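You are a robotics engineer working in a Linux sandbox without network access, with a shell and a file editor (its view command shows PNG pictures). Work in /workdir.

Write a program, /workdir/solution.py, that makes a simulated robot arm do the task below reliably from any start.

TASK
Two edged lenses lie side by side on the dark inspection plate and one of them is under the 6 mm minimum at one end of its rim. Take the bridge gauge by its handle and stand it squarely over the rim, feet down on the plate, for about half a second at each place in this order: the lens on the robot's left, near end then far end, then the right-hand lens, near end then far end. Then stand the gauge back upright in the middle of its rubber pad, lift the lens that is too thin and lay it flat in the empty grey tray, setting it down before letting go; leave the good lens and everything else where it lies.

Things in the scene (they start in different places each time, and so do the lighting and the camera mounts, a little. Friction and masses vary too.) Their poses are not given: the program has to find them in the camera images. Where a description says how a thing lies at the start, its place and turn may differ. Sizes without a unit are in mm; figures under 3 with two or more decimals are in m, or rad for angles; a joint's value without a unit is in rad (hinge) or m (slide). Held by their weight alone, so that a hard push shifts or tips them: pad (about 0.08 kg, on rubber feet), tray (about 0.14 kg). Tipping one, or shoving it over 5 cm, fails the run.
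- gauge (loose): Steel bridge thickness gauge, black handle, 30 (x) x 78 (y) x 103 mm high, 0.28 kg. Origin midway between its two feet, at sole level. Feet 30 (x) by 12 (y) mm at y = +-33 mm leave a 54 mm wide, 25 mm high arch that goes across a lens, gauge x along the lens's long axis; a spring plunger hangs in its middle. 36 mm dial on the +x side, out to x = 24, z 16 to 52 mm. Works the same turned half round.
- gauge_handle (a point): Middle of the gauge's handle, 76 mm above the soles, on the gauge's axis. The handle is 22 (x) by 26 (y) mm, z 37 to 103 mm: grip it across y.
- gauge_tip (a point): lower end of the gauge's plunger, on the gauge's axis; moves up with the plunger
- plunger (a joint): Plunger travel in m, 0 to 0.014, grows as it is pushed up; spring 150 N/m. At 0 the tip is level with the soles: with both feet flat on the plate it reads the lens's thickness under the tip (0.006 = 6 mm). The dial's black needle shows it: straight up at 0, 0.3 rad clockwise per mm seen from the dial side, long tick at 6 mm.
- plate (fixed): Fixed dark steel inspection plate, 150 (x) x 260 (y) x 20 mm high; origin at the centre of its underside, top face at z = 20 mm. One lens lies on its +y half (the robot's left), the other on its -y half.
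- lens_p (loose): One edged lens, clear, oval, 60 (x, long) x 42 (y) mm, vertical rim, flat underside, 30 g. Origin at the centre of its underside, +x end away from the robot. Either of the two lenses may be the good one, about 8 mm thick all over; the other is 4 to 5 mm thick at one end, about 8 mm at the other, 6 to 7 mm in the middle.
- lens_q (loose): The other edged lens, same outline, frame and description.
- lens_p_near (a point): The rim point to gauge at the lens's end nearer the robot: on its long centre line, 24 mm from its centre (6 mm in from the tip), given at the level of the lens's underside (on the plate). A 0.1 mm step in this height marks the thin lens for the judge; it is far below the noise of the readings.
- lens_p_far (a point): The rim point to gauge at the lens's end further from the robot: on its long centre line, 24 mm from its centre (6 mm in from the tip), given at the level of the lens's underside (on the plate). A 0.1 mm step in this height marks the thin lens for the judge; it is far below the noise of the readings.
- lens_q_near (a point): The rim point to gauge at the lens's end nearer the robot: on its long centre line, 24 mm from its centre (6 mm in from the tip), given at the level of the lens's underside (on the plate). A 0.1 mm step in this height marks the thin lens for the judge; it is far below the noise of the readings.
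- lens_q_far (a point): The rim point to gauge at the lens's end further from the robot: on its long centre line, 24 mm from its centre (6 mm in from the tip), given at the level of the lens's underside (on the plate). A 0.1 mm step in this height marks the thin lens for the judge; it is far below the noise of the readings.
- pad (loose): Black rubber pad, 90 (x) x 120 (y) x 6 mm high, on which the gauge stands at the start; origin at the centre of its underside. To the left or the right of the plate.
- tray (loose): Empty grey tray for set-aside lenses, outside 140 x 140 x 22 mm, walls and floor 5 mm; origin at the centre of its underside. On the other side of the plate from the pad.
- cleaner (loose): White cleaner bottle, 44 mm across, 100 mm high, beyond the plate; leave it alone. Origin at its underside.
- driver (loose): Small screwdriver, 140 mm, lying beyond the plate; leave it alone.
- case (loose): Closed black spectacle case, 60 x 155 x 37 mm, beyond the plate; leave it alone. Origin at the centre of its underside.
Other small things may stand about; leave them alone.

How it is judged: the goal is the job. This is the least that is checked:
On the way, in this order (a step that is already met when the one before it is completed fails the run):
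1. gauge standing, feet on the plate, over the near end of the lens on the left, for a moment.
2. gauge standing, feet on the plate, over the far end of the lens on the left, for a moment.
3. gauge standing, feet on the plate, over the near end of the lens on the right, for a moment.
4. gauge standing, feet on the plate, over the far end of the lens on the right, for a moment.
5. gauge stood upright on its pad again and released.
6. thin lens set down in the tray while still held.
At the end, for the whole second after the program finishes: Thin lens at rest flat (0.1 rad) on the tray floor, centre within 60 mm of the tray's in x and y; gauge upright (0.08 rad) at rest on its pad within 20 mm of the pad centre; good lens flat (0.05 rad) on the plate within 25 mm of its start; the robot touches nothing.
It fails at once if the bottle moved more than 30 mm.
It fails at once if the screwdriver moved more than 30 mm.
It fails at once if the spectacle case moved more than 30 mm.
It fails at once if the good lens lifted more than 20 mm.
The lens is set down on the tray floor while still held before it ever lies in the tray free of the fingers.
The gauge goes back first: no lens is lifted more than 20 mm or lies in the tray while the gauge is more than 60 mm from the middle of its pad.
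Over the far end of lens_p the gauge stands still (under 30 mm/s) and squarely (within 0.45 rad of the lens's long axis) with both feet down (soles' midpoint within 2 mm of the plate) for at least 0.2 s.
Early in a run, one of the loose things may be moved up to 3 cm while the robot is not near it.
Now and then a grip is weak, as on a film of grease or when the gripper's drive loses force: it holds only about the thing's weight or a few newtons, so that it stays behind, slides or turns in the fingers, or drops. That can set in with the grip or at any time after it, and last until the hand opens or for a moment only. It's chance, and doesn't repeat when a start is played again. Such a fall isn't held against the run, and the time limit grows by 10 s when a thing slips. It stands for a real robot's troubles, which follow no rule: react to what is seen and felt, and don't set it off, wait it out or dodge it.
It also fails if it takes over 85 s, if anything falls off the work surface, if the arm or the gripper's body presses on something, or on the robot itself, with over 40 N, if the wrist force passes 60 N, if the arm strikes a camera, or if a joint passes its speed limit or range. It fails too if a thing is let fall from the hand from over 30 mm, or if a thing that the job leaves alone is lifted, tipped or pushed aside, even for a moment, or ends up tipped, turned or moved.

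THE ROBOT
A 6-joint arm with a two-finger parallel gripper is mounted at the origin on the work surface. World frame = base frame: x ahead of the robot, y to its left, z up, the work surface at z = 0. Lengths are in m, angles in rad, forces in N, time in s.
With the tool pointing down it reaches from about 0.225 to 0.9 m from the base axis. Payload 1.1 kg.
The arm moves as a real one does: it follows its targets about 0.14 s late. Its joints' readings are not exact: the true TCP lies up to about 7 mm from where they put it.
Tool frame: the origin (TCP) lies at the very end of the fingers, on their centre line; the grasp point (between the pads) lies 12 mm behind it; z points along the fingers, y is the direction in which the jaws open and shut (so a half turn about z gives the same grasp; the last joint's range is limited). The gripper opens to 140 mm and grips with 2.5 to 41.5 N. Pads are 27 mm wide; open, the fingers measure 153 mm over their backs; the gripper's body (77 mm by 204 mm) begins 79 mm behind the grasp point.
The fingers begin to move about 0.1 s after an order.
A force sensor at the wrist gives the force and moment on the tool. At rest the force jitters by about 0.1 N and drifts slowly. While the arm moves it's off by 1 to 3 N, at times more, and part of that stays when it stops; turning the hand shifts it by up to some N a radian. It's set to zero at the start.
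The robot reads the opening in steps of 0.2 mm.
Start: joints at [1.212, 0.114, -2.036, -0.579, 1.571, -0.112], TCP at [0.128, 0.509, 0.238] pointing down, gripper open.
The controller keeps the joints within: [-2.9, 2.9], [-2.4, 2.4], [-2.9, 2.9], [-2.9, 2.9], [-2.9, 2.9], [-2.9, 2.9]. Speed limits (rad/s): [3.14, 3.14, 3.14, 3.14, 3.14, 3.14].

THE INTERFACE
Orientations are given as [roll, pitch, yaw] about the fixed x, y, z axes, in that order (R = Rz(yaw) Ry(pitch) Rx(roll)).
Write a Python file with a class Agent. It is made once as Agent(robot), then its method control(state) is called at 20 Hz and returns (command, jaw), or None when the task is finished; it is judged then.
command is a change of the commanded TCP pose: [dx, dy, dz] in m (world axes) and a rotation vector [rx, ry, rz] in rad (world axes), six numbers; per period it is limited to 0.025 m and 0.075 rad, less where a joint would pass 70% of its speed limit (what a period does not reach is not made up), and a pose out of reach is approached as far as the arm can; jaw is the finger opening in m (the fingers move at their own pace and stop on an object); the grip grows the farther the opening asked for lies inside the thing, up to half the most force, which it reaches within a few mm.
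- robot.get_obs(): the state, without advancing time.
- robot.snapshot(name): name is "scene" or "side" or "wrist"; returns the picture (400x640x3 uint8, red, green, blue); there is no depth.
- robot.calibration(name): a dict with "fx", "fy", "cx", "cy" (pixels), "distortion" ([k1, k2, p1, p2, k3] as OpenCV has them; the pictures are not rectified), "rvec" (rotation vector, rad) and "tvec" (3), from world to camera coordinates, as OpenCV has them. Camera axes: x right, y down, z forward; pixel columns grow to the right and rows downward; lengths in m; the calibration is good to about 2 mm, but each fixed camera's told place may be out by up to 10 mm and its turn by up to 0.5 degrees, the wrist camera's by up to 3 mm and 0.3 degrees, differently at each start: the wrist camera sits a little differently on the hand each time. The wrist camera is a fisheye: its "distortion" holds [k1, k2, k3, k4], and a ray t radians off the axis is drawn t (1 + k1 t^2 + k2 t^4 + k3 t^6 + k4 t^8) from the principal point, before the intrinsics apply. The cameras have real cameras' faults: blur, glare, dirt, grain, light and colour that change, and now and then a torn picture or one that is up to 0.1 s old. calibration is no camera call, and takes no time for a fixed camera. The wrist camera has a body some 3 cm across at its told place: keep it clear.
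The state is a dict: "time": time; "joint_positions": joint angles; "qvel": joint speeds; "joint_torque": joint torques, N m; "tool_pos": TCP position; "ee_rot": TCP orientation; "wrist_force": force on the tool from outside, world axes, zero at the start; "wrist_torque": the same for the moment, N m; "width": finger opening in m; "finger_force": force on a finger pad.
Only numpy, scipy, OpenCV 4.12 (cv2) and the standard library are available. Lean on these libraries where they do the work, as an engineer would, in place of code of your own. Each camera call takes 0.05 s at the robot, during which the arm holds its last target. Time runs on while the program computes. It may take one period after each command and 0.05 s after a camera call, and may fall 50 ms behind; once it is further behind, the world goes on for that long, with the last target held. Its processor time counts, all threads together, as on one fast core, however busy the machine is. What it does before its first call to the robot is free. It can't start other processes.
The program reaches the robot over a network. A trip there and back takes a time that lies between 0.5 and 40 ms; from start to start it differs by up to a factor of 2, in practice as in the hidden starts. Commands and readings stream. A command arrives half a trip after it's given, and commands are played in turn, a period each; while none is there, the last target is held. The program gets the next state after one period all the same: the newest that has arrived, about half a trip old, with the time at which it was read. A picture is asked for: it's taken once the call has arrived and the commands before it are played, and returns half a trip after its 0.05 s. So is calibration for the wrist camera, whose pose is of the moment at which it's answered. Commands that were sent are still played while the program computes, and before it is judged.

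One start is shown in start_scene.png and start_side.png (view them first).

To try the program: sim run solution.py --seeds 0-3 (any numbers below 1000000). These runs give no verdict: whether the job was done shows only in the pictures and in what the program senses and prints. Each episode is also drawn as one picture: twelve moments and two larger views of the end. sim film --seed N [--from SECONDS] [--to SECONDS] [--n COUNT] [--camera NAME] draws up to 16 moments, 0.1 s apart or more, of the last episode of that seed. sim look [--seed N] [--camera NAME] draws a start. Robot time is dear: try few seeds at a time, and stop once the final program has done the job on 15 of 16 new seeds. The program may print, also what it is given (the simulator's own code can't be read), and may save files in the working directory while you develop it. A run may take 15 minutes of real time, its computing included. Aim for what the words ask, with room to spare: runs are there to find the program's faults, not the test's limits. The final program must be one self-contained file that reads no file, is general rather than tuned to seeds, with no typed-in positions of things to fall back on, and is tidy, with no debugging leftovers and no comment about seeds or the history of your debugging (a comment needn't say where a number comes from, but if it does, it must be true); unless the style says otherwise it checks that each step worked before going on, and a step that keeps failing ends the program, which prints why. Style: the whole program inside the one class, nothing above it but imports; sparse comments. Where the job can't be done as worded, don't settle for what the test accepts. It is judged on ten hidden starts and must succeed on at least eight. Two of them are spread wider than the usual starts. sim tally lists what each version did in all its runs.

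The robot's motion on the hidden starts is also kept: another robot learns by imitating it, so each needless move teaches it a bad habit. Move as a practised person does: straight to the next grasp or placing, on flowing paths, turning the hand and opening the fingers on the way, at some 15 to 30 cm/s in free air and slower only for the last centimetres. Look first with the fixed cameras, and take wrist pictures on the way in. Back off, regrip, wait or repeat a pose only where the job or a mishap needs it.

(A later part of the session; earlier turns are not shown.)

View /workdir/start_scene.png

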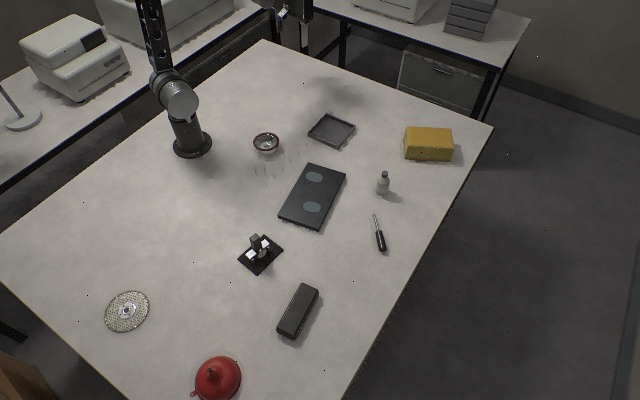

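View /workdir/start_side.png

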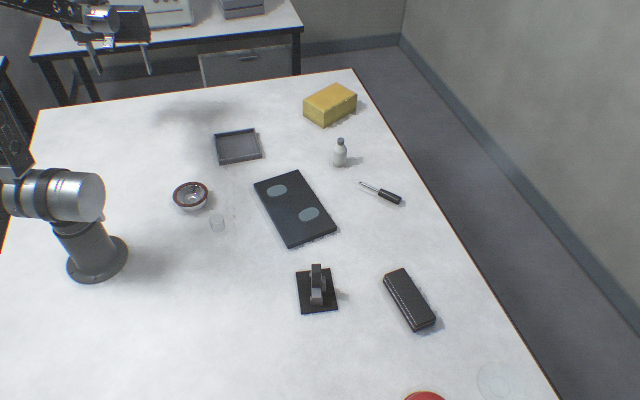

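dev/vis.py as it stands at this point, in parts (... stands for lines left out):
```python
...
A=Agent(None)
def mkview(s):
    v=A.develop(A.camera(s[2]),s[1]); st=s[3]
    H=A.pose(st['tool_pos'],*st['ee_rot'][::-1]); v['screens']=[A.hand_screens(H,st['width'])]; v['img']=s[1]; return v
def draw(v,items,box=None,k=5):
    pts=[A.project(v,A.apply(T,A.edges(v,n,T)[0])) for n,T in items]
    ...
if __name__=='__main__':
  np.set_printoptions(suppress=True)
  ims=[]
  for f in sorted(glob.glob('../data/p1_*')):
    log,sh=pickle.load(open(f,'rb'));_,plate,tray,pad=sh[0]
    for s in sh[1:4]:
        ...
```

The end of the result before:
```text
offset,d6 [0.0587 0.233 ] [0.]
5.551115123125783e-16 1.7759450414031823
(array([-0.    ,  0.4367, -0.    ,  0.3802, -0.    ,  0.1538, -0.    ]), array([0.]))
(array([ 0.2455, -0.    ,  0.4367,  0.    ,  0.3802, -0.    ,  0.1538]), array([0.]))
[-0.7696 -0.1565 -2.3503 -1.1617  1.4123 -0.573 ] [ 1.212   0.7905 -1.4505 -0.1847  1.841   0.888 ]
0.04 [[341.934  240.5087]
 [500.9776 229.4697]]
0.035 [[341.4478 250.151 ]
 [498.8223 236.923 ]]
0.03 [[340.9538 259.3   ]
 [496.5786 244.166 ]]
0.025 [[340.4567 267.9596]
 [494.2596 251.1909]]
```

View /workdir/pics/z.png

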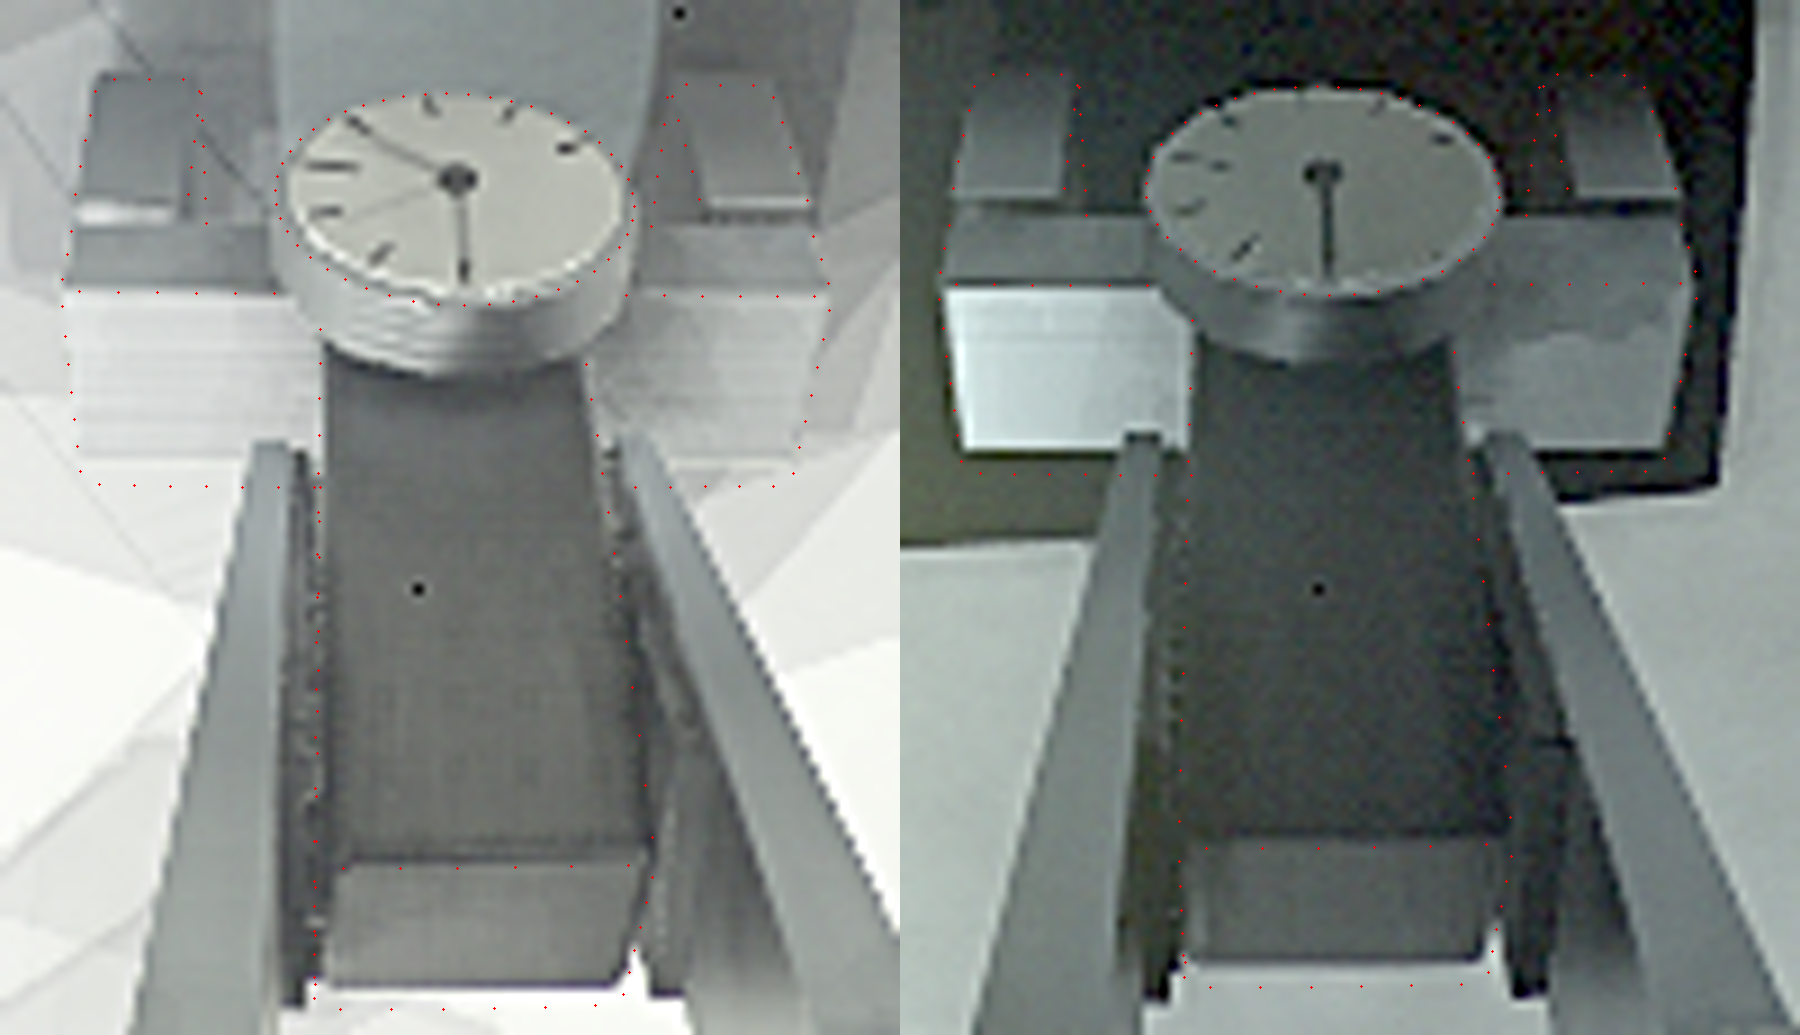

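```bash
cd /workdir/dev; cat > shape.py <<'E'
from show import *
import solution,inspect,textwrap
src=open('/workdir/solution.py').read()
data=[]
for f in sorted(glob.glob('../data/p1_*')):
    log,sh=pickle.load(open(f,'rb'));_,plate,tray,pad=sh[0]
    for s in sh[2:4]: data.append((mkview(s),A.pose([*pad[:2],0],pad[2])))
for n in ('9408','9407'):
    d=loadrun(n)
    for i in (0,1):
        v=dict(d['views'][i]);v['screens']=v['screens'][:1];A.develop(v,v['img']);data.append((v,[f[3] for f in d['fits'] if f[1]=='pad'][0]))
for v,_ in data: v['screens']=[(v['screens'][0][0],v['screens'][0][1][:-1])]
init=[]
for v,P in data:
    G,q=A.locate(v,'gauge',A.raised(P,.006),.04,.4)
    v['screens'].append((G,A.models['gauge']['solids']));P,qp=A.locate(v,'pad',P,.03,.15);v['screens'].pop();init.append((G,P))
print([fmt(P)[2] for G,P in init])
np.set_printoptions(suppress=True,precision=1,linewidth=200)
for bx in (.026,.024,.022):
  for r,dx in ((.0175,.024),(.017,.024),(.0165,.024),(.017,.0245),(.018,.024)):
    ns={};exec(src.replace('(0.027, 0.078','(%f, 0.078'%bx).replace('0.0175 *','%f *'%r).replace('DIAL = (0.024','DIAL = (%f'%dx),ns);B=ns['Agent'](None)
    out=[]
    for (v,_),(G,P) in zip(data,init):
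        G=B.raised(G,0)
        for k in range(2): G,q=B.fit(v,'gauge',G,[.01,.01,.01,0,.05,.2])
        out.append((1000*(G[2,3]-P[2,3]-.006),100*q,fmt(G)[4]))
    out=np.array(out);print(bx,r,dx,'dz',out[:,0],'share',out[:,1].mean().round(1),'pitch',out[:,2])
E
python3 shape.py
```

```text
[np.float64(1.9), np.float64(2.3), np.float64(1.5), np.float64(2.4), np.float64(1.9), np.float64(2.6), np.float64(1.9), np.float64(2.8)]
0.026 0.0175 0.024 dz [-1.4 -1.   1.2  0.8 -1.7  0.9  1.   1. ] share 86.2 pitch [ 0.5 -2.7 -2.  -2.5 -0.1  0.5 -2.1 -2.2]
0.026 0.017 0.024 dz [-1.4 -1.1  1.1  0.9 -1.6  1.2  0.9  1. ] share 86.3 pitch [-0.3 -3.4 -2.3 -2.7 -0.2 -1.2 -2.4 -2.7]
0.026 0.0165 0.024 dz [-0.9 -1.2  0.8  0.6 -1.2  1.2  0.7  0.7] share 86.3 pitch [-1.8 -4.  -2.7 -3.1 -0.6 -2.2 -2.8 -3.3]
0.026 0.017 0.0245 dz [-2.1 -1.3  1.2  1.  -2.3  1.1  0.8  1.1] share 83.9 pitch [-1.2 -3.3 -1.9 -2.2 -0.3 -1.6 -2.1 -2.2]
0.026 0.018 0.024 dz [-1.2 -1.   0.8  0.4 -1.4  1.1  0.6  0.7] share 84.9 pitch [ 0.8 -2.  -1.6 -2.3 -0.1  1.4 -1.7 -1.8]
0.024 0.0175 0.024 dz [-1.3  0.   0.6  0.4 -1.   0.3  0.8  0.3] share 89.6 pitch [-0.  -1.6 -2.5 -3.2  0.1 -0.3 -2.4 -3.1]
0.024 0.017 0.024 dz [-1.3 -0.5  0.7  0.6 -1.2  0.6  0.8  0.5] share 89.8 pitch [-0.7 -2.7 -2.7 -3.1  0.  -1.8 -2.6 -3.7]
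0.024 0.0165 0.024 dz [-0.6 -0.5  0.9  0.8 -0.6  0.8  0.9  0.8] share 86.7 pitch [-1.6 -2.9 -2.7 -3.1 -0.2 -2.1 -2.7 -2.9]
0.024 0.017 0.0245 dz [-2.1 -0.8  0.6  0.5 -1.8  0.2  0.5  0.4] share 86.2 pitch [-1.6 -2.4 -2.5 -3.   0.1 -2.4 -2.6 -3.1]
0.024 0.018 0.024 dz [-0.7 -0.2  0.4  0.2 -0.2  0.9  0.4  0.1] share 87.1 pitch [ 0.3 -1.7 -2.1 -3.   0.1  0.5 -2.3 -2.6]
0.022 0.0175 0.024 dz [-0.4 -0.3  1.1  1.1 -0.3  0.9  1.2  0.7] share 86.5 pitch [ 1.1 -0.7 -2.2 -2.5  1.5  0.4 -2.  -2.6]
0.022 0.017 0.024 dz [-0.4 -0.2  1.2  1.4 -0.3  0.8  1.4  1.1] share 86.2 pitch [ 0.6 -1.1 -2.3 -2.5  1.2 -1.5 -2.1 -2.5]
0.022 0.0165 0.024 dz [0.7 0.3 1.3 1.6 0.3 1.2 1.5 2. ] share 85.8 pitch [-0.4 -1.6 -2.  -2.5  0.9 -0.3 -2.2 -1.4]
0.022 0.017 0.0245 dz [-1.3 -0.7  0.9  1.1 -1.   0.8  1.   0.7] share 84.0 pitch [ 0.1 -1.1 -2.2 -2.5  1.3 -2.1 -2.1 -2.9]
0.022 0.018 0.024 dz [ 0.3 -0.9  0.6  0.6  0.1  1.1  1.   0.4] share 86.0 pitch [ 1.7 -1.  -1.8 -2.4  1.7  1.  -1.8 -2.2]
```

```bash
cd /workdir; cp solution.py dev/v1.py; python3 - <<'E'
s=open('solution.py').read()
geo=s[s.index('    # ---------------------------------------------------------------- geometry'):s.index('    def hand_screens')]
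outline=s[s.index('    def outline_scores'):s.index('    def survey')]
geo=geo.replace('(0.027, 0.078','(0.024, 0.078')
geo=geo.replace('''    @staticmethod
    def displaced(T, d):
        """T moved by d[:3] and turned about its origin by d[3:], both in world axes."""
        T = T.copy()
        T[:3, :3] = cv2.Rodrigues(np.asarray(d[3:], float))[0] @ T[:3, :3]
        T[:3, 3] += d[:3]
        return T

    def raised(self, T, dz):
        return self.displaced(T, [0, 0, dz, 0, 0, 0])
''','''    def raised(self, T, dz):
        return self.pose([0, 0, dz]) @ T
''')
geo=geo.replace('''    def build_models(self):''','''    @staticmethod
    def apart(A, B):
        return np.linalg.norm(A[:2, 3] - B[:2, 3])

    @staticmethod
    def arm_angles(hand):
        """The first and last joint angles for a hand pose."""
        wrist = hand[:3, 3] - 0.233 * hand[:3, 2]
        first = np.arctan2(wrist[1], wrist[0]) - np.arcsin(0.0587 / np.hypot(*wrist[:2]))
        side = np.array([np.sin(first), -np.cos(first), 0]) @ hand[:3, :3]
        return first, np.arctan2(side[0], side[1])

    def ground(self, T, points, lenses):
        """Heights above the table of whatever lies under the (x, y) points of frame T."""
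        world = self.apply(T, np.c_[points, np.zeros(len(points))])
        heights = np.zeros(len(points))
        things = [(self.pad, self.PAD), (self.plate, self.PLATE), (self.tray, self.TRAY), (self.tray, self.TRAY_FLOOR)]
        for place, size in things + [(lens, (*self.LENS[:2], self.PLATE[2] + self.LENS[2])) for lens in lenses]:
            heights[(2 * np.abs(self.apply(np.linalg.inv(place), world)[:, :2]) < size[:2]).all(1)] = size[2]
        return heights

    def build_models(self):''')
geo=geo.replace('''reach, step, axes=(0, 1)):''','''reach, step, axes=(0, 1), avoid=None):''')
geo=geo.replace('''            k = score.argmax()
''','''            if avoid is not None:
                score[np.linalg.norm((T[:3, 3] + grid @ moves.T - avoid[:3, 3])[:, :2], axis=1) < 0.025] = 0
            k = score.argmax()
''')
geo=geo.replace('''    def fit(self, view, name, T, spread, prior=None):
        """Robust fit of the model's edges; spread is the uncertainty of the prior along its six axes.

        Returns the pose and the share of the visible outline that was found."""
        prior = T if prior is None else prior
        stiffness = 1 / np.maximum(spread, 1e-6)
        steps = np.arange(-6, 6.1, 0.5)
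        share = 0.0
''','''    def fit(self, view, name, T, spread):
        """Robust fit of the model's edges; spread is how uncertain T is along its six axes.

        Returns the pose and the share of the visible outline that was found."""
        prior, stiffness = T, 1 / np.maximum(spread, 1e-6)
        steps = np.arange(-6, 6.1, 0.5)
''')
head='''import cv2
import numpy as np
from scipy.spatial.transform import Rotation


class Agent:
    """Gauges both lenses at both ends, puts the gauge back and sets the thin lens aside.

    Poses are 4x4 matrices. Things are found by fitting edge models to the pictures.
    The job is a generator that yields the wanted hand pose once per control period.
    """

    class Failure(Exception):
        """Ends the program."""

    class Mishap(Exception):
        """Interrupts a step, which is then recovered from and tried again."""

    DT = 0.05
    PLATE, PAD, LENS = (0.150, 0.260, 0.020), (0.090, 0.120, 0.006), (0.060, 0.042, 0.008)
    TRAY, TRAY_FLOOR = (0.140, 0.140, 0.022), (0.130, 0.130, 0.005)
    DIAL, HANDLE_WIDTH, RIM_POINT, MINIMUM_MM = (0.024, 0.0, 0.034), 0.026, 0.024, 6.0
    LEAN = 0.35  # leaning the hand toward the dial lets the wrist camera read it
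    CARRY, HOP = 0.046, 0.016
    FAST, LADEN, NEAR, CREEP = 0.28, 0.23, 0.10, 0.011
    FIRM = 19.0  # finger force below which a grip is giving way
    WRIST_RANGE = 2.84

    def __init__(self, robot):
        cv2.setNumThreads(1)
        self.robot = robot
        self.models = self.build_models()
        self.half_turn, self.down = self.pose([0, 0, 0], np.pi), self.pose([0, 0, 0], roll=np.pi)
        self.state = self.target = self.jaw = self.wrist = self.mount = None
        self.plate = self.pad = self.tray = self.gauge = self.lenses = None
        self.grip = None  # the gauge's pose in the hand
        self.watch = None  # (width, least finger force) of the grip that is being watched
        self.sighted = None  # the lens whose pose is known exactly
        self.doubted = False
        self.forces = []
        self.job = self.run()

    def control(self, state):
        self.state = state
        self.forces = self.forces[-11:] + [np.array(state["wrist_force"])]
        if self.target is None:
            self.target, self.jaw = self.hand(), state["width"]
        try:
            if self.watch and (abs(state["width"] - self.watch[0]) > 0.003 or state["finger_force"] < self.watch[1]):
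                self.watch = None
                wanted = self.job.throw(self.Mishap("the grip gave way"))
            else:
                wanted = next(self.job)
        except StopIteration:
            return None
        except self.Failure as why:
            print(f"Stopped at {state['time']:.1f} s: {why}.")
            return None
        shift = wanted[:3, 3] - self.target[:3, 3]
        turn = Rotation.from_matrix(wanted[:3, :3] @ self.target[:3, :3].T).as_rotvec()
        step = np.r_[shift, turn] / max(1, np.linalg.norm(shift) / 0.024, np.linalg.norm(turn) / 0.072)
        self.target = self.target.copy()
        self.target[:3, :3] = Rotation.from_rotvec(step[3:]).as_matrix() @ self.target[:3, :3]
        self.target[:3, 3] += step[:3]
        return step, self.jaw

'''
vis='''    def look(self):
        """A wrist picture, with the fingers and the gripper's body as screens."""
        image = self.robot.snapshot("wrist")
        self.state = self.robot.get_obs()
        hand, half = self.hand(), self.state["width"] / 2
        boxes = [[[-x, min(s * half, s * (half + y)), z0], [x, max(s * half, s * (half + y)), z1]] for s in (-1, 1)
                 for x, y, z0, z1 in ((0.015, 0.008, -0.030, 0.002), (0.016, 0.016, -0.092, -0.030))]
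        boxes.append([[-0.040, -0.104, -0.160], [0.005, 0.104, -0.089]])
        view = dict(self.wrist, pose=hand @ self.mount, hand=hand, screens=[(hand, np.array(boxes))])
        return self.develop(view, image)

    def locate(self, view, name, guess, reach, turn, rise=0.005, tilt=0.0, avoid=None):
        """Finds a thing within reach and turn of the guess: its pose and the share of its outline seen."""
        pace = {"lens": 0.15, "gauge": 0.1}.get(name, 0.05)
        tiles = int(np.ceil(reach / 0.055))
        centres = (2 * np.arange(tiles) + 1 - tiles) * reach / tiles
        starts = [guess @ self.pose([x, y, 0], a) for x in centres for y in centres
                  for a in np.linspace(-turn, turn, 2 * round(turn / pace) + 1)]
        T, _ = self.search(view, name, starts, reach / tiles, 0.0025, avoid=avoid)
        return self.fit(view, name, T, [0.01, 0.01, rise, tilt, tilt, 0.3])

    def locate_gauge(self, view, guess, reach, turn, tilt=0.0):
        """Finds the gauge whichever way it faces; None if it is not there."""
        if (view["pose"][:3, 3] - guess[:3, 3]) @ guess[:3, 0] < 0:
            guess = guess @ self.half_turn
        gauge, share = self.locate(view, "gauge", guess, reach, turn, 0.007, tilt)
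        if not self.shows_dial(view, gauge):
            gauge, share = self.locate(view, "gauge", guess @ self.half_turn, reach, turn, 0.007, tilt)
        return gauge if share > 0.62 else None

    def shows_dial(self, view, gauge):
        """Whether there is a rimmed face where this pose puts the dial."""
        T = gauge @ self.pose(self.DIAL)
        return self.fit(view, "dial", T, [0, 0.001, 0.001, 0, 0, 0])[1] > 0.6

    def track(self, view, swing=0.0):
        """The gauge in the hand (None if it is not seen), and whether it has moved there."""
        expected, pivot = view["hand"] @ self.grip, self.pose([0, 0, 0.075])
        starts = [expected @ pivot @ self.pose([0, 0, 0], 0, a) @ np.linalg.inv(pivot) @ self.pose([0, 0, -0.018])
                  for a in np.linspace(-swing, swing, 2 * round(swing / 0.1) + 1)]
        gauge, _ = self.search(view, "gauge", starts, (0.009, 0.030), 0.0015, axes=(0, 2))
        gauge, share = self.fit(view, "gauge", gauge, [0.01, 0.002, 0.01, 0.01, 0.1, 0.02])
        if share < 0.6:
            return None, True
        before, after = [self.project(view, self.apply(T, self.models["gauge"]["points"])) for T in (expected, gauge)]
        return gauge, np.linalg.norm(after - before, axis=1).mean() > 1.8

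    def read_dial(self, view, gauge):
        """Plunger travel in mm, from the darkest spoke about the hub; nan if no needle stands out."""
        angles = np.arange(-0.3, 4.3, 0.03)
        spokes = np.c_[0 * angles, np.sin(angles), np.cos(angles)][:, None] * np.linspace(0, 0.012, 13)[:, None]
        hubs = np.array([(0.001, y, z) for y in np.linspace(-0.0012, 0.0012, 5) for z in np.linspace(-0.0021, 0.0021, 7)])
        face = self.DIAL + hubs[:, None, None] + spokes
        pixels = self.project(view, self.apply(gauge, face))
        shade = self.sample(view["light"], pixels.reshape(-1, 13, 2)).reshape(face.shape[:3])
        hub = (shade[:, :, :3].mean((1, 2)) + 0.3 * shade.mean(2).min(1)).argmin()
        profile = shade[hub, :, 4:].mean(1)
        return angles[profile.argmin()] / 0.3 if np.median(profile) - profile.min() > 0.08 else np.nan

'''+outline+'''    def survey(self):
        """Takes rough poses of everything from the two fixed cameras. Returns what was not found, if anything."""
        views = [self.develop(self.camera(self.robot.calibration(n)), self.robot.snapshot(n)) for n in ("scene", "side")]
        xs, ys, yaws = np.arange(0.2, 0.9, 0.005), np.arange(-0.65, 0.65, 0.005), np.linspace(-0.7, 0.7, 15)
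        scores = [self.outline_scores(view, xs, ys, yaws) for view in views]
        grid = np.dstack(np.meshgrid(xs, ys))
        allowed, found = np.ones(grid.shape[:2], bool), []
        for b, name in enumerate(("plate", "tray", "pad")):
            # The two cameras' calibrations may disagree by a few grid steps.
            both = sum(np.array([cv2.dilate(layer, np.ones((7, 7))) for layer in s[b]]) for s in scores) * allowed
            k, v, u = np.unravel_index(both.argmax(), both.shape)
            if both[k, v, u] < 1.0:
                return name
            near = np.abs(grid - grid[v, u]).max(2) < 0.016
            found.append([self.pose([*grid[near][s[b, k][near].argmax()], 0], yaws[k]) for s in scores])
            if name == "plate":
                across = (grid - grid[v, u]) @ [-np.sin(yaws[k]), np.cos(yaws[k])]
                allowed = np.abs(across) > 0.16
            elif name == "tray":
                allowed &= across * across[v, u] < 0
        self.plate, self.tray, self.pad = [(a + b) / 2 for a, b in found]

        self.lenses = []
        for side in (1, -1):
            starts = [self.pose([0, side * 0.065, self.PLATE[2]], a) for a in np.linspace(-0.6, 0.6, 5)]
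            seen = [self.search(view, "lens", [plate @ T for T in starts], (0.054, 0.048), 0.003)
                    for view, plate in zip(views, found[0])]
            k = int(seen[1][1] > seen[0][1])
            lens, _ = self.fit(views[k], "lens", seen[k][0], [0.01, 0.01, 0, 0, 0, 0.3])
            self.lenses.append(self.plate @ np.linalg.inv(found[0][k]) @ lens)

        self.gauge = self.raised(self.pad, self.PAD[2])
        return None

    # ---------------------------------------------------------------- motion

    def hand(self):
        return self.pose(self.state["tool_pos"], *self.state["ee_rot"][::-1])

    def coordinates(self, hand):
        """Position, yaw, pitch and roll, with the yaw counted so that the last joint stays in range."""
        roll, pitch, yaw = Rotation.from_matrix((hand @ self.down)[:3, :3]).as_euler("xyz")
        first, last = self.arm_angles(hand)
        return np.r_[hand[:3, 3], yaw + 2 * np.pi * round((first - last - yaw) / (2 * np.pi)), pitch, roll]

    def jolt(self):
        return self.forces[-1] - np.median(self.forces, 0)

    def wait(self, seconds):
        end = self.state["time"] + seconds - self.DT / 2
        while self.state["time"] < end:
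            yield self.target

    def brake(self):
        """Takes back most of the target's lead and waits for the arm to stop."""
        rest = self.target.copy()
        rest[:3, 3] += 0.7 * (self.state["tool_pos"] - rest[:3, 3])
        for _ in range(6):
            yield rest

    def move(self, *legs, stop=None):
        """Runs through (pose, speed) legs, each starting while the last one slows. True if stop() ended it."""
        start = last = self.coordinates(self.target)
        plan, end, last_ramp = [], 0.0, 0.0
        for T, speed in legs:
            d = self.coordinates(T) - last
            length, angle = np.linalg.norm(d[:3]), np.linalg.norm(d[3:])
            ramp = min(0.1 + max(speed, 0.2 * min(angle, 1)), 0.08 + np.sqrt(max(length, 0.1 * angle) / 1.2))
            cruise = max(length / speed, angle / 1.25, ramp)
            begin = max(0.0, end - min(ramp, last_ramp))
            plan.append((d, begin, ramp, cruise))
            last, last_ramp, end = last + d, ramp, begin + ramp + cruise

        def eased(t, ramp):
            u = np.clip(t / ramp, 0, 1)
            return ramp * (u - np.sin(np.pi * u) / np.pi) / 2 + max(t - ramp, 0)

        for t in np.arange(self.DT, end + self.DT, self.DT):
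            if stop and stop():
                return True
            if not stop and np.linalg.norm(self.jolt()) > 12:
                raise self.Mishap("the hand bumped into something")
            at = start + sum(d * (eased(t - begin, ramp) - eased(t - begin - cruise, ramp)) / cruise
                             for d, begin, ramp, cruise in plan)
            yield self.pose(at[:3], *at[3:]) @ self.down
        return False

    def arrive(self, *legs):
        """Ends the legs with a slow sinking, during which a picture shows places without sideways lag."""
        yield from self.move(*legs, (self.raised(legs[-1][0], -0.006), 0.03))

    def touch(self, legs, goal, margin, rest):
        """Follows the legs and comes down on goal, creeping from margin above it.

        Stops at rest above the point of contact and returns the unloaded vertical force; None without contact."""
        def pressed():
            if self.state["tool_pos"][2] < goal[2, 3] + margin + 0.001 and self.apart(self.hand(), goal) < 0.004:
                return self.jolt()[2] > 3.5
            if np.linalg.norm(self.jolt()) > 10:
                raise self.Mishap("the hand met something early")
            return False

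        descent = (self.raised(goal, margin), self.NEAR), (self.raised(goal, -margin - 0.005), self.CREEP)
        if not (yield from self.move(*legs, *descent, stop=pressed)):
            return None
        unloaded = np.median(self.forces, 0)[2]
        yield self.raised(self.target, self.state["tool_pos"][2] + rest - self.target[2, 3])
        return unloaded

    def close(self, width):
        """Grips; True if the fingers hold something of about that width firmly."""
        self.jaw = width - 0.012
        for period in range(16):
            before = self.state["width"]
            yield self.target
            still = abs(self.state["width"] - before) < 0.0003
            if still and self.state["finger_force"] > self.FIRM and period > 2:
                return abs(self.state["width"] - width) < 0.005
        return False

    def release(self, width):
        self.watch, self.grip, self.jaw = None, None, width
        clear = min(self.state["width"] + 0.006, width - 0.002)
        for _ in range(30):
            yield self.target
            if self.state["width"] > clear:
                return
        raise self.Failure("the fingers do not open")

    # ---------------------------------------------------------------- the gauge

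    def grasp_of(self, gauge, z=0.053):
        """The hand on the handle, or in line above it, with the camera on the dial's side if the wrist can turn so."""
        hand = self.pose([(z - 0.064) * np.tan(self.LEAN), 0, z], 0, self.LEAN, np.pi)
        if abs(self.arm_angles(gauge @ self.pose([0, 0, 0.07], 0, self.LEAN, np.pi))[1]) > self.WRIST_RANGE:
            return gauge @ self.half_turn @ hand
        return gauge @ hand

    def holding(self, gauge):
        return gauge @ np.linalg.inv(self.grip)

    def carry(self, place, z):
        """Legs that lift the gauge to height z and bring it over the place."""
        now = self.target @ self.grip
        lift = [(self.holding(self.level(now, z)), 0.12)] if now[2, 3] < z - 0.008 else []
        return lift + [(self.holding(self.level(place, z)), self.LADEN)]

    def look_past_gauge(self):
        """A picture in which the gauge is seen to sit in the hand as it was taken."""
        for _ in range(2):
            view = self.look()
            gauge, moved = self.track(view)
            if not moved:
                view["screens"].append((gauge, self.models["gauge"]["solids"]))
                return view, gauge
            yield self.target
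        raise self.Mishap("the gauge has moved in the fingers")

    def astride(self):
        """Whether the handle stands between the fingers."""
        x, y, z = self.offset(self.level(self.gauge), self.target)[:3]
        return abs(x) < 0.03 and abs(y) < 0.012 and z < 0.12

    def clear_of_gauge(self):
        """A leg that takes the open fingers up above the handle, if they are lower."""
        climb = self.gauge[2, 3] + 0.135 - self.target[2, 3]
        return [(self.raised(self.target, climb), 0.2)] if climb > 0.015 else []

    def take_gauge(self, first):
        misses = 0
        for _ in range(7):
            astride = self.astride() and not misses
            if not astride:
                self.jaw = 0.075
                yield from self.arrive(*self.clear_of_gauge(), (self.grasp_of(self.level(self.gauge), 0.145 + 0.02 * misses), self.FAST))
            view = self.look()
            reach, turn = (0.03, 0.3) if astride else (0.11, 1.5) if misses else (0.055, 0.5)
            gauge = self.locate_gauge(view, self.level(self.gauge), reach, turn, 0.0 if first else 0.1)
            if gauge is None:
                misses += 1
                if misses > 2:
                    raise self.Failure("the gauge is not to be seen standing upright")
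                continue
            if first:
                view["screens"].append((gauge, self.models["gauge"]["solids"]))
                pad, share = self.locate(view, "pad", self.pad, 0.05, 0.15)
                self.pad = pad if share > 0.6 else self.pad
            misses, self.gauge = 0, self.level(gauge @ self.pose([0, 0, 0.06]), gauge[2, 3])
            grasp = self.grasp_of(self.gauge)
            if grasp[:3, 1] @ self.target[:3, 1] < 0.7:
                yield from self.move(*self.clear_of_gauge(), (self.grasp_of(self.gauge, 0.145), self.FAST))
                continue
            self.jaw = 0.05
            above = [] if astride else [(self.grasp_of(self.gauge, 0.12), 0.12)]
            yield from self.move(*above, (grasp, 0.06 if astride else 0.17))
            if (yield from self.grip_gauge()):
                if (self.target @ self.grip)[:3, 0] @ self.target[:3, 0] > 0:
                    return
                yield from self.turn_gauge()
            else:
                yield from self.release(0.05)
        raise self.Failure("the gauge cannot be gripped")

    def grip_gauge(self):
        """Closes on the handle of the standing gauge and notes how it sits in the hand."""
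        if not (yield from self.close(self.HANDLE_WIDTH)):
            return False
        view = self.look()
        self.target = view["hand"]
        gauge, _ = self.search(view, "gauge", [self.gauge], 0.008, 0.001)
        gauge, share = self.fit(view, "gauge", gauge, [0.005, 0.005, 0.004, 0, 0, 0.02])
        if share < 0.6:
            return False
        self.gauge, self.grip = gauge, np.linalg.inv(view["hand"]) @ gauge
        self.watch, self.doubted = (self.state["width"], self.FIRM), False
        return True

    def stand_gauge(self, legs, spot, margin):
        """Stands the gauge on the spot and lets go."""
        if (yield from self.touch(legs, self.holding(spot), margin, -0.0005)) is None:
            raise self.Mishap("the gauge's feet met nothing")
        self.gauge = self.hand() @ self.grip
        yield from self.release(0.066)

    def turn_gauge(self):
        """Turns a gauge whose dial side lies beyond the last joint's range, so that it can be taken from that side."""
        turn = -0.55 * np.sign(self.arm_angles(self.target)[1] or 1.0)
        centre = self.pad if self.apart(self.pad, self.gauge) < 0.05 else self.gauge
        spot = self.pose([*centre[:2, 3], self.gauge[2, 3]], self.yaw(self.gauge) + turn)
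        yield from self.stand_gauge(self.carry(spot, spot[2, 3] + 0.01), spot, 0.003)
        yield from self.move(*self.clear_of_gauge())

    def sight_lens(self, which):
        """Brings the gauge to just short of the lens and finds the lens exactly."""
        for back in (0.012, 0.012, 0.045):
            place = self.lenses[which] @ self.pose([-self.RIM_POINT - back, 0, 0])
            yield from self.arrive(*self.carry(place, self.plate[2, 3] + self.CARRY + 0.002))
            view, _ = yield from self.look_past_gauge()
            plate, share = self.locate(view, "plate", self.plate, 0.025, 0.1)
            if share > 0.5:
                self.lenses = [plate @ np.linalg.inv(self.plate) @ T for T in self.lenses]
                self.plate = plate
            lens, share = self.locate(view, "lens", self.lenses[which], 0.04, 0.45, 0, avoid=self.lenses[1 - which])
            if share > 0.65 and len(self.edges(view, "lens", lens)[0]) > 30:
                self.lenses[which], self.sighted = lens, which
                return
        raise self.Failure("a lens is not to be seen on the plate")

    def measure(self, which, end):
        """Stands the gauge over one end of a lens (-1 near, 1 far) and returns the thickness in mm."""
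        for _ in range(3):
            margin = 0.0025
            if self.sighted != which:
                yield from self.sight_lens(which)
                margin = 0.004
            spot = self.lenses[which] @ self.pose([end * self.RIM_POINT, 0, 0])
            unloaded = yield from self.touch(self.carry(spot, spot[2, 3] + self.HOP), self.holding(spot), margin, -0.0012)
            landed, readings, self.sighted = self.state["time"], [], None
            if unloaded is None:
                yield from self.look_past_gauge()
                continue
            yield from self.wait(0.15)
            while len(readings) < 2 or (len(readings) < 6 and not abs(readings[-1] - readings[-2]) < 0.35):
                view, gauge = yield from self.look_past_gauge()
                standing = self.state["wrist_force"][2] > unloaded + 1.5
                readings.append(self.read_dial(view, gauge) if standing else np.nan)
                yield self.target if standing else self.raised(self.target, -0.0004)
            gauge = view["hand"] @ self.grip
            square = end > 0 or self.squarely_over(view, gauge, which)
            yield from self.wait(landed + 0.55 - self.state["time"])
            if square and abs(readings[-1] - readings[-2]) < 0.35 and 2.5 < readings[-1] < 10:
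                self.lenses[which], self.sighted = self.level(self.lenses[which], gauge[2, 3]), which
                return np.mean(readings[-2:])
        raise self.Failure("the gauge gives no reading on a lens")

    def squarely_over(self, view, gauge, which):
        """Checks the gauge's place on a near end, and updates both lenses from this closer view."""
        for k, reach, turn in ((which, 0.006, 0.0), (1 - which, 0.04, 0.3)):
            guess = self.level(self.lenses[k], gauge[2, 3])
            lens, share = self.locate(view, "lens", guess, reach, turn, 0, avoid=self.lenses[1 - k])
            if share > 0.7:
                self.lenses[k] = lens
        error = self.offset(self.lenses[which] @ self.pose([-self.RIM_POINT, 0, 0]), gauge)
        return np.linalg.norm(error[:2]) < 0.004 and abs(error[5]) < 0.2

    def return_gauge(self):
        yield from self.arrive(*self.carry(self.pad, self.plate[2, 3] + self.CARRY))
        for _ in range(3):
            view, _ = yield from self.look_past_gauge()
            pad, share = self.locate(view, "pad", self.pad, 0.04, 0.2)
            if share > 0.6:
                break
        else:
            raise self.Failure("the pad is not to be seen")
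        self.pad = pad
        spot = self.raised(pad, self.PAD[2])
        yield from self.stand_gauge(self.carry(spot, spot[2, 3] + self.HOP), spot, 0.004)
        for _ in range(2):
            gauge, share = self.fit(self.look(), "gauge", self.gauge, [0.005, 0.005, 0.005, 0.05, 0.05, 0.05])
            if share > 0.6 and self.apart(gauge, pad) < 0.012 and gauge[2, 2] > np.cos(0.08):
                return
            yield self.target
        raise self.Mishap("the gauge does not stand in the middle of its pad")

    def footing(self, gauge):
        """The nearest level place for the gauge's feet."""
        feet = np.array([(x, s * y) for x in (-0.02, 0, 0.02) for y in (0.024, 0.033, 0.043) for s in (-1, 1)])
        shifts = np.dstack(np.meshgrid(*[np.linspace(-0.1, 0.1, 41)] * 2)).reshape(-1, 2)
        heights = self.ground(gauge, (shifts[:, None] + feet).reshape(-1, 2), self.lenses).reshape(len(shifts), -1)
        good = (np.ptp(heights, axis=1) == 0) & np.isin(heights[:, 0], (0, self.PAD[2], self.PLATE[2]))
        k = np.where(good, np.linalg.norm(shifts, axis=1), np.inf).argmin()
        return self.level(gauge @ self.pose([*shifts[k], 0]), self.plate[2, 3] + heights[k, 0])

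    def rescue_gauge(self):
        """After a mishap: carries on if the gauge sits as before, else stands it down and lets go for a fresh grip."""
        self.watch = self.sighted = None
        yield from self.brake()
        if self.grip is None:
            yield from self.release(0.066)
            return
        view = self.look()
        gauge, moved = self.track(view, 0.5)
        gripped = abs(self.state["width"] - self.HANDLE_WIDTH) < 0.008
        if gripped and not moved and not self.doubted and self.state["finger_force"] > self.FIRM:
            self.watch, self.doubted = (self.state["width"], self.FIRM), True
            return
        self.gauge = view["hand"] @ self.grip if gauge is None else gauge
        spot = self.footing(self.level(self.gauge))
        if not gripped:
            self.gauge = self.level(self.gauge, spot[2, 3])
        else:
            self.grip = np.linalg.inv(view["hand"]) @ self.gauge
            soles = [(x, y) for x in (-0.015, 0.015) for y in (-0.039, -0.027, 0.027, 0.039)]
            under = self.plate[2, 3] + self.ground(self.level(self.gauge), soles, self.lenses).max()
            hanging, legs = self.gauge[2, 3] > under + 0.003, []
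            if self.apart(spot, self.gauge) > 0.003:
                if not hanging:
                    yield from self.renew_grip()
                legs = self.carry(spot, max(self.gauge[2, 3], max(under, spot[2, 3]) + 0.012))
            if hanging or legs:
                try:
                    yield from self.touch(legs, self.holding(spot), 0.006, -0.0005)
                except self.Mishap:
                    yield from self.brake()
                self.gauge = self.level(self.hand() @ self.grip, spot[2, 3])
        yield from self.release(0.05)
        yield from self.wait(0.2)

    def renew_grip(self):
        """Opens just enough to take hold anew, without letting a gauge on uneven ground keel over."""
        self.jaw = self.state["width"] + 0.005
        yield from self.wait(0.3)
        yield from self.close(self.HANDLE_WIDTH)

    # ---------------------------------------------------------------- the thin lens

    def lens_grasp(self, lens, good):
        """Hand pose and width for the lens: across it, unless something is in the fingers' way."""
        options = []
        for turn, width in ((0, self.LENS[1]), (np.pi / 2, self.LENS[0])):
            T = lens @ self.pose([0, 0, 0], turn)
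            T = min(T, T @ self.half_turn, key=lambda T: abs(self.arm_angles(T @ self.down)[1]))
            tips = [(x, s * (width / 2 + y)) for x in (-0.014, 0, 0.014) for y in (0.006, 0.011, 0.016) for s in (-1, 1)]
            blocked = self.ground(T, tips, [good]) > lens[2, 3] - self.plate[2, 3] + 0.004
            options.append((blocked.sum(), width, T @ self.down))
        _, width, hand = min(options, key=lambda option: option[:2])
        return hand, width

    def rest_height(self, lens):
        return self.plate[2, 3] + self.ground(lens, [(0, 0)], [])[0]

    def seek_lens(self, near, good):
        """Looks for a lens that has got out of the fingers."""
        for _ in range(3):
            view = self.look()
            found = [self.locate(view, "lens", self.level(near, self.plate[2, 3] + z), 0.1, 1.5, 0, 0.2, good)
                     for z in (0.002, self.PLATE[2])]
            lens, share = max(found, key=lambda pair: pair[1])
            if share > 0.7 and self.apart(lens, good) > 0.015:
                eye, ray = view["pose"][:3, 3], lens[:3, 3] - view["pose"][:3, 3]
                lens[:3, 3] = eye + ray * (self.rest_height(lens) - eye[2]) / ray[2]
                return self.level(lens)
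            yield from self.arrive((self.level(near @ self.pose([-0.02, 0, 0]), self.target[2, 3] + 0.05) @ self.down, 0.15))
        raise self.Failure("the thin lens is not to be seen")

    def take_lens(self, lens, good, legs):
        """Grips the lens with the fingertips just off the ground. Returns their height over the table's model."""
        hand, width = self.lens_grasp(lens, good)
        self.jaw = width + 0.024
        yield from self.arrive(*legs, (self.raised(hand, 0.045), self.FAST))
        lens, share = self.locate(self.look(), "lens", lens, 0.03, 0.3, 0, 0.0 if legs else 0.2, good)
        if share < 0.6:
            raise self.Mishap("the thin lens is not where it was")
        lens = self.level(lens)
        hand, width = self.lens_grasp(lens, good)
        self.jaw = width + 0.014
        if (yield from self.touch([(self.raised(hand, 0.02), self.NEAR)], hand, 0.005, 0.0006)) is None:
            raise self.Mishap("the fingertips met no ground beside the lens")
        error = self.state["tool_pos"][2] - hand[2, 3]
        if not (yield from self.close(width)):
            raise self.Mishap("the fingers did not get hold of the lens")
        self.watch = self.state["width"], 0.0
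        return error

    def place_lens(self, error):
        width = self.state["width"]
        floor = self.plate[2, 3] + self.TRAY_FLOOR[2] + error
        over = self.level(self.target @ self.down, self.plate[2, 3] + error + 0.05) @ self.down
        lift = over.copy()
        over[:2, 3] = self.tray[:2, 3]
        yield from self.arrive((lift, 0.14), (over, self.FAST))
        for _ in range(3):
            tray, share = self.locate(self.look(), "tray", self.tray, 0.05, 0.15)
            if share > 0.5:
                break
            yield self.target
        else:
            raise self.Failure("the tray is not to be seen")
        self.tray, over[:2, 3] = tray, tray[:2, 3]
        spot = self.raised(over, floor - over[2, 3])
        if (yield from self.touch([(self.raised(spot, 0.026), 0.12)], spot, 0.005, -0.0004)) is None:
            raise self.Mishap("the lens met no floor in the tray")
        yield from self.wait(0.1)
        lens = self.level(self.hand() @ self.down) @ self.pose([0, 0, -error], np.pi / 2 * (width > 0.051))
        yield from self.release(width + 0.02)
        yield from self.move((self.raised(self.target, 0.05), 0.15))
        yield from self.wait(0.15)
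        for _ in range(3):
            laid, share = self.locate(self.look(), "lens", lens, 0.03, 0.3, 0)
            if share > 0.6 and self.apart(laid, tray) < 0.035:
                return
            yield self.target
        raise self.Mishap("the lens does not lie in the middle of the tray")

    # ---------------------------------------------------------------- the job

    def report(self, mishap, count):
        print(f"{self.state['time']:.1f} s: {mishap}.")
        if count > 6:
            raise self.Failure(f"too many mishaps, the last being that {mishap}")

    def gauge_lenses(self):
        """Measures all four ends and puts the gauge back. Returns the readings, left lens first."""
        ends, readings, mishaps = [(0, -1), (0, 1), (1, -1), (1, 1)], [], 0
        while True:
            try:
                if self.grip is None:
                    yield from self.take_gauge(not mishaps)
                for which, end in ends[len(readings):]:
                    readings.append((yield from self.measure(which, end)))
                yield from self.return_gauge()
                return np.reshape(readings, (2, 2))
            except self.Mishap as mishap:
                mishaps += 1
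                self.report(mishap, mishaps)
            yield from self.rescue_gauge()

    def set_aside(self, lens, good):
        legs, mishaps = self.clear_of_gauge(), 0
        while True:
            try:
                error = yield from self.take_lens(lens, good, legs)
                yield from self.place_lens(error)
                return
            except self.Mishap as mishap:
                mishaps += 1
                self.report(mishap, mishaps)
            near, legs, self.watch = self.level(self.hand() @ self.down), [], None
            yield from self.brake()
            yield from self.release(0.08)
            if self.target[2, 3] < self.plate[2, 3] + 0.045:
                yield from self.move((self.raised(self.target, 0.04), 0.15), stop=lambda: False)
            yield from self.wait(0.2)
            lens = yield from self.seek_lens(near, good)

    def run(self):
        self.wrist = self.camera(self.robot.calibration("wrist"))
        self.mount = np.linalg.inv(self.hand()) @ self.wrist["pose"]
        for _ in range(3):
            missing = self.survey()
            if not missing:
                break
        else:
            raise self.Failure(f"the fixed cameras do not show the {missing}")
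        readings = yield from self.gauge_lenses()
        print("Near and far end in mm: left {:.1f}, {:.1f}; right {:.1f}, {:.1f}.".format(*readings.ravel()))
        thin = int(readings.min(1).argmin())
        if not readings[thin].min() < self.MINIMUM_MM <= readings[1 - thin].min():
            raise self.Failure("the readings do not single out one thin lens")
        yield from self.set_aside(self.lenses[thin], self.lenses[1 - thin])
        print(f"The {('left', 'right')[thin]} lens lies in the tray.")
'''
geo=geo.replace('''        gauge.append(loop(self.DIAL + 0.0175 * np.c_[0 * a, np.cos(a), np.sin(a)]))
''','''        face = 0.0175 * np.c_[0 * a, np.cos(a), np.sin(a)]
        gauge.append(loop(self.DIAL + face))
''').replace('''            "lens": dict''','''            "dial": model([loop(face)], []),
            "lens": dict''').replace('if name == "gauge":','if name in ("gauge", "dial"):')
open('solution.py','w').write(head+geo+vis)
E
cd dev; sed -i "s/v\['screens'\]=\[A.hand_screens(H,st\['width'\])\]/v['screens']=[]/" vis.py; cat > facing.py <<'E'
from vis import *
np.set_printoptions(suppress=True,linewidth=200,precision=2)
for i in range(20):
    d=load(i)
    class R:
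        def snapshot(s,n): return d[n][1][0]
        def calibration(s,n): return d[n][0]
    A.robot=R();A.survey();o=[];t0=time.time()
    for n in ('scene','side'):
        v=A.develop(A.camera(d[n][0]),d[n][1][0])
        P,_=A.search(v,'pad',[A.pad],.015,.002)
        r=[A.search(v,'gauge',[P@A.pose([0,0,.006],f+a) for a in (-.3,-.15,0,.15,.3)],.026,.002) for f in (0,np.pi)]
        G=r[0][0]
        # brightness of the dial's place on either side
        pts=np.array([(x,y,.034+z) for x in (.018,.022) for y,z in ((0,0),(.008,0),(-.008,0),(0,.008),(0,-.008),(-.014,0),(0,.014),(-.01,.01))])
        b=[A.sample(v['light'],A.project(v,A.apply(T,pts))[None]).mean() for T in (r[0][0],r[1][0])]
        o.append(np.r_[r[0][1],r[1][1],r[0][1]-r[1][1],b[0]-b[1]])
    print(i,*o,round(o[0][2]+o[1][2],3),round(time.time()-t0,3))
E
python3 facing.py
```

```text
0 [ 0.43  0.43 -0.   -0.26] [0.42 0.42 0.   0.22] -0.003 0.041
1 [0.51 0.48 0.03 0.48] [0.53 0.49 0.04 0.7 ] 0.07 0.04
2 [0.42 0.36 0.06 0.68] [0.45 0.4  0.04 0.55] 0.104 0.038
3 [0.4  0.38 0.01 0.19] [0.46 0.46 0.   0.22] 0.015 0.041
4 [ 0.49  0.43  0.06 -0.02] [ 0.46  0.41  0.05 -0.02] 0.116 0.036
5 [ 0.45  0.47 -0.02 -0.57] [ 0.44  0.49 -0.06 -0.55] -0.076 0.04
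6 [ 0.49  0.43  0.06 -0.35] [0.49 0.48 0.02 0.15] 0.08 0.039
7 [0.48 0.43 0.05 0.73] [ 0.45  0.43  0.03 -0.18] 0.076 0.036
8 [0.47 0.41 0.07 0.15] [0.49 0.45 0.04 0.24] 0.107 0.036
9 [ 0.34  0.33  0.01 -0.57] [ 0.42  0.44 -0.01 -0.58] -0.0 0.036
10 [0.48 0.41 0.07 0.33] [0.51 0.45 0.06 0.23] 0.128 0.04
11 [0.46 0.42 0.04 0.25] [ 0.54  0.5   0.04 -0.15] 0.078 0.038
12 [0.45 0.38 0.07 0.65] [0.5  0.48 0.02 0.57] 0.09 0.037
13 [ 0.46  0.42  0.04 -0.47] [ 0.46  0.43  0.03 -0.08] 0.071 0.038
14 [0.48 0.45 0.03 0.95] [0.46 0.44 0.02 0.64] 0.058 0.036
15 [0.48 0.47 0.01 0.69] [0.49 0.44 0.05 0.8 ] 0.053 0.036
16 [0.37 0.32 0.05 0.12] [0.49 0.45 0.04 0.26] 0.088 0.036
17 [0.46 0.43 0.03 0.06] [ 0.36  0.38 -0.02 -0.01] 0.011 0.037
18 [0.48 0.44 0.03 0.49] [0.42 0.41 0.01 0.08] 0.046 0.036
19 [0.44 0.4  0.04 0.46] [0.41 0.36 0.06 0.38] 0.096 0.037
```

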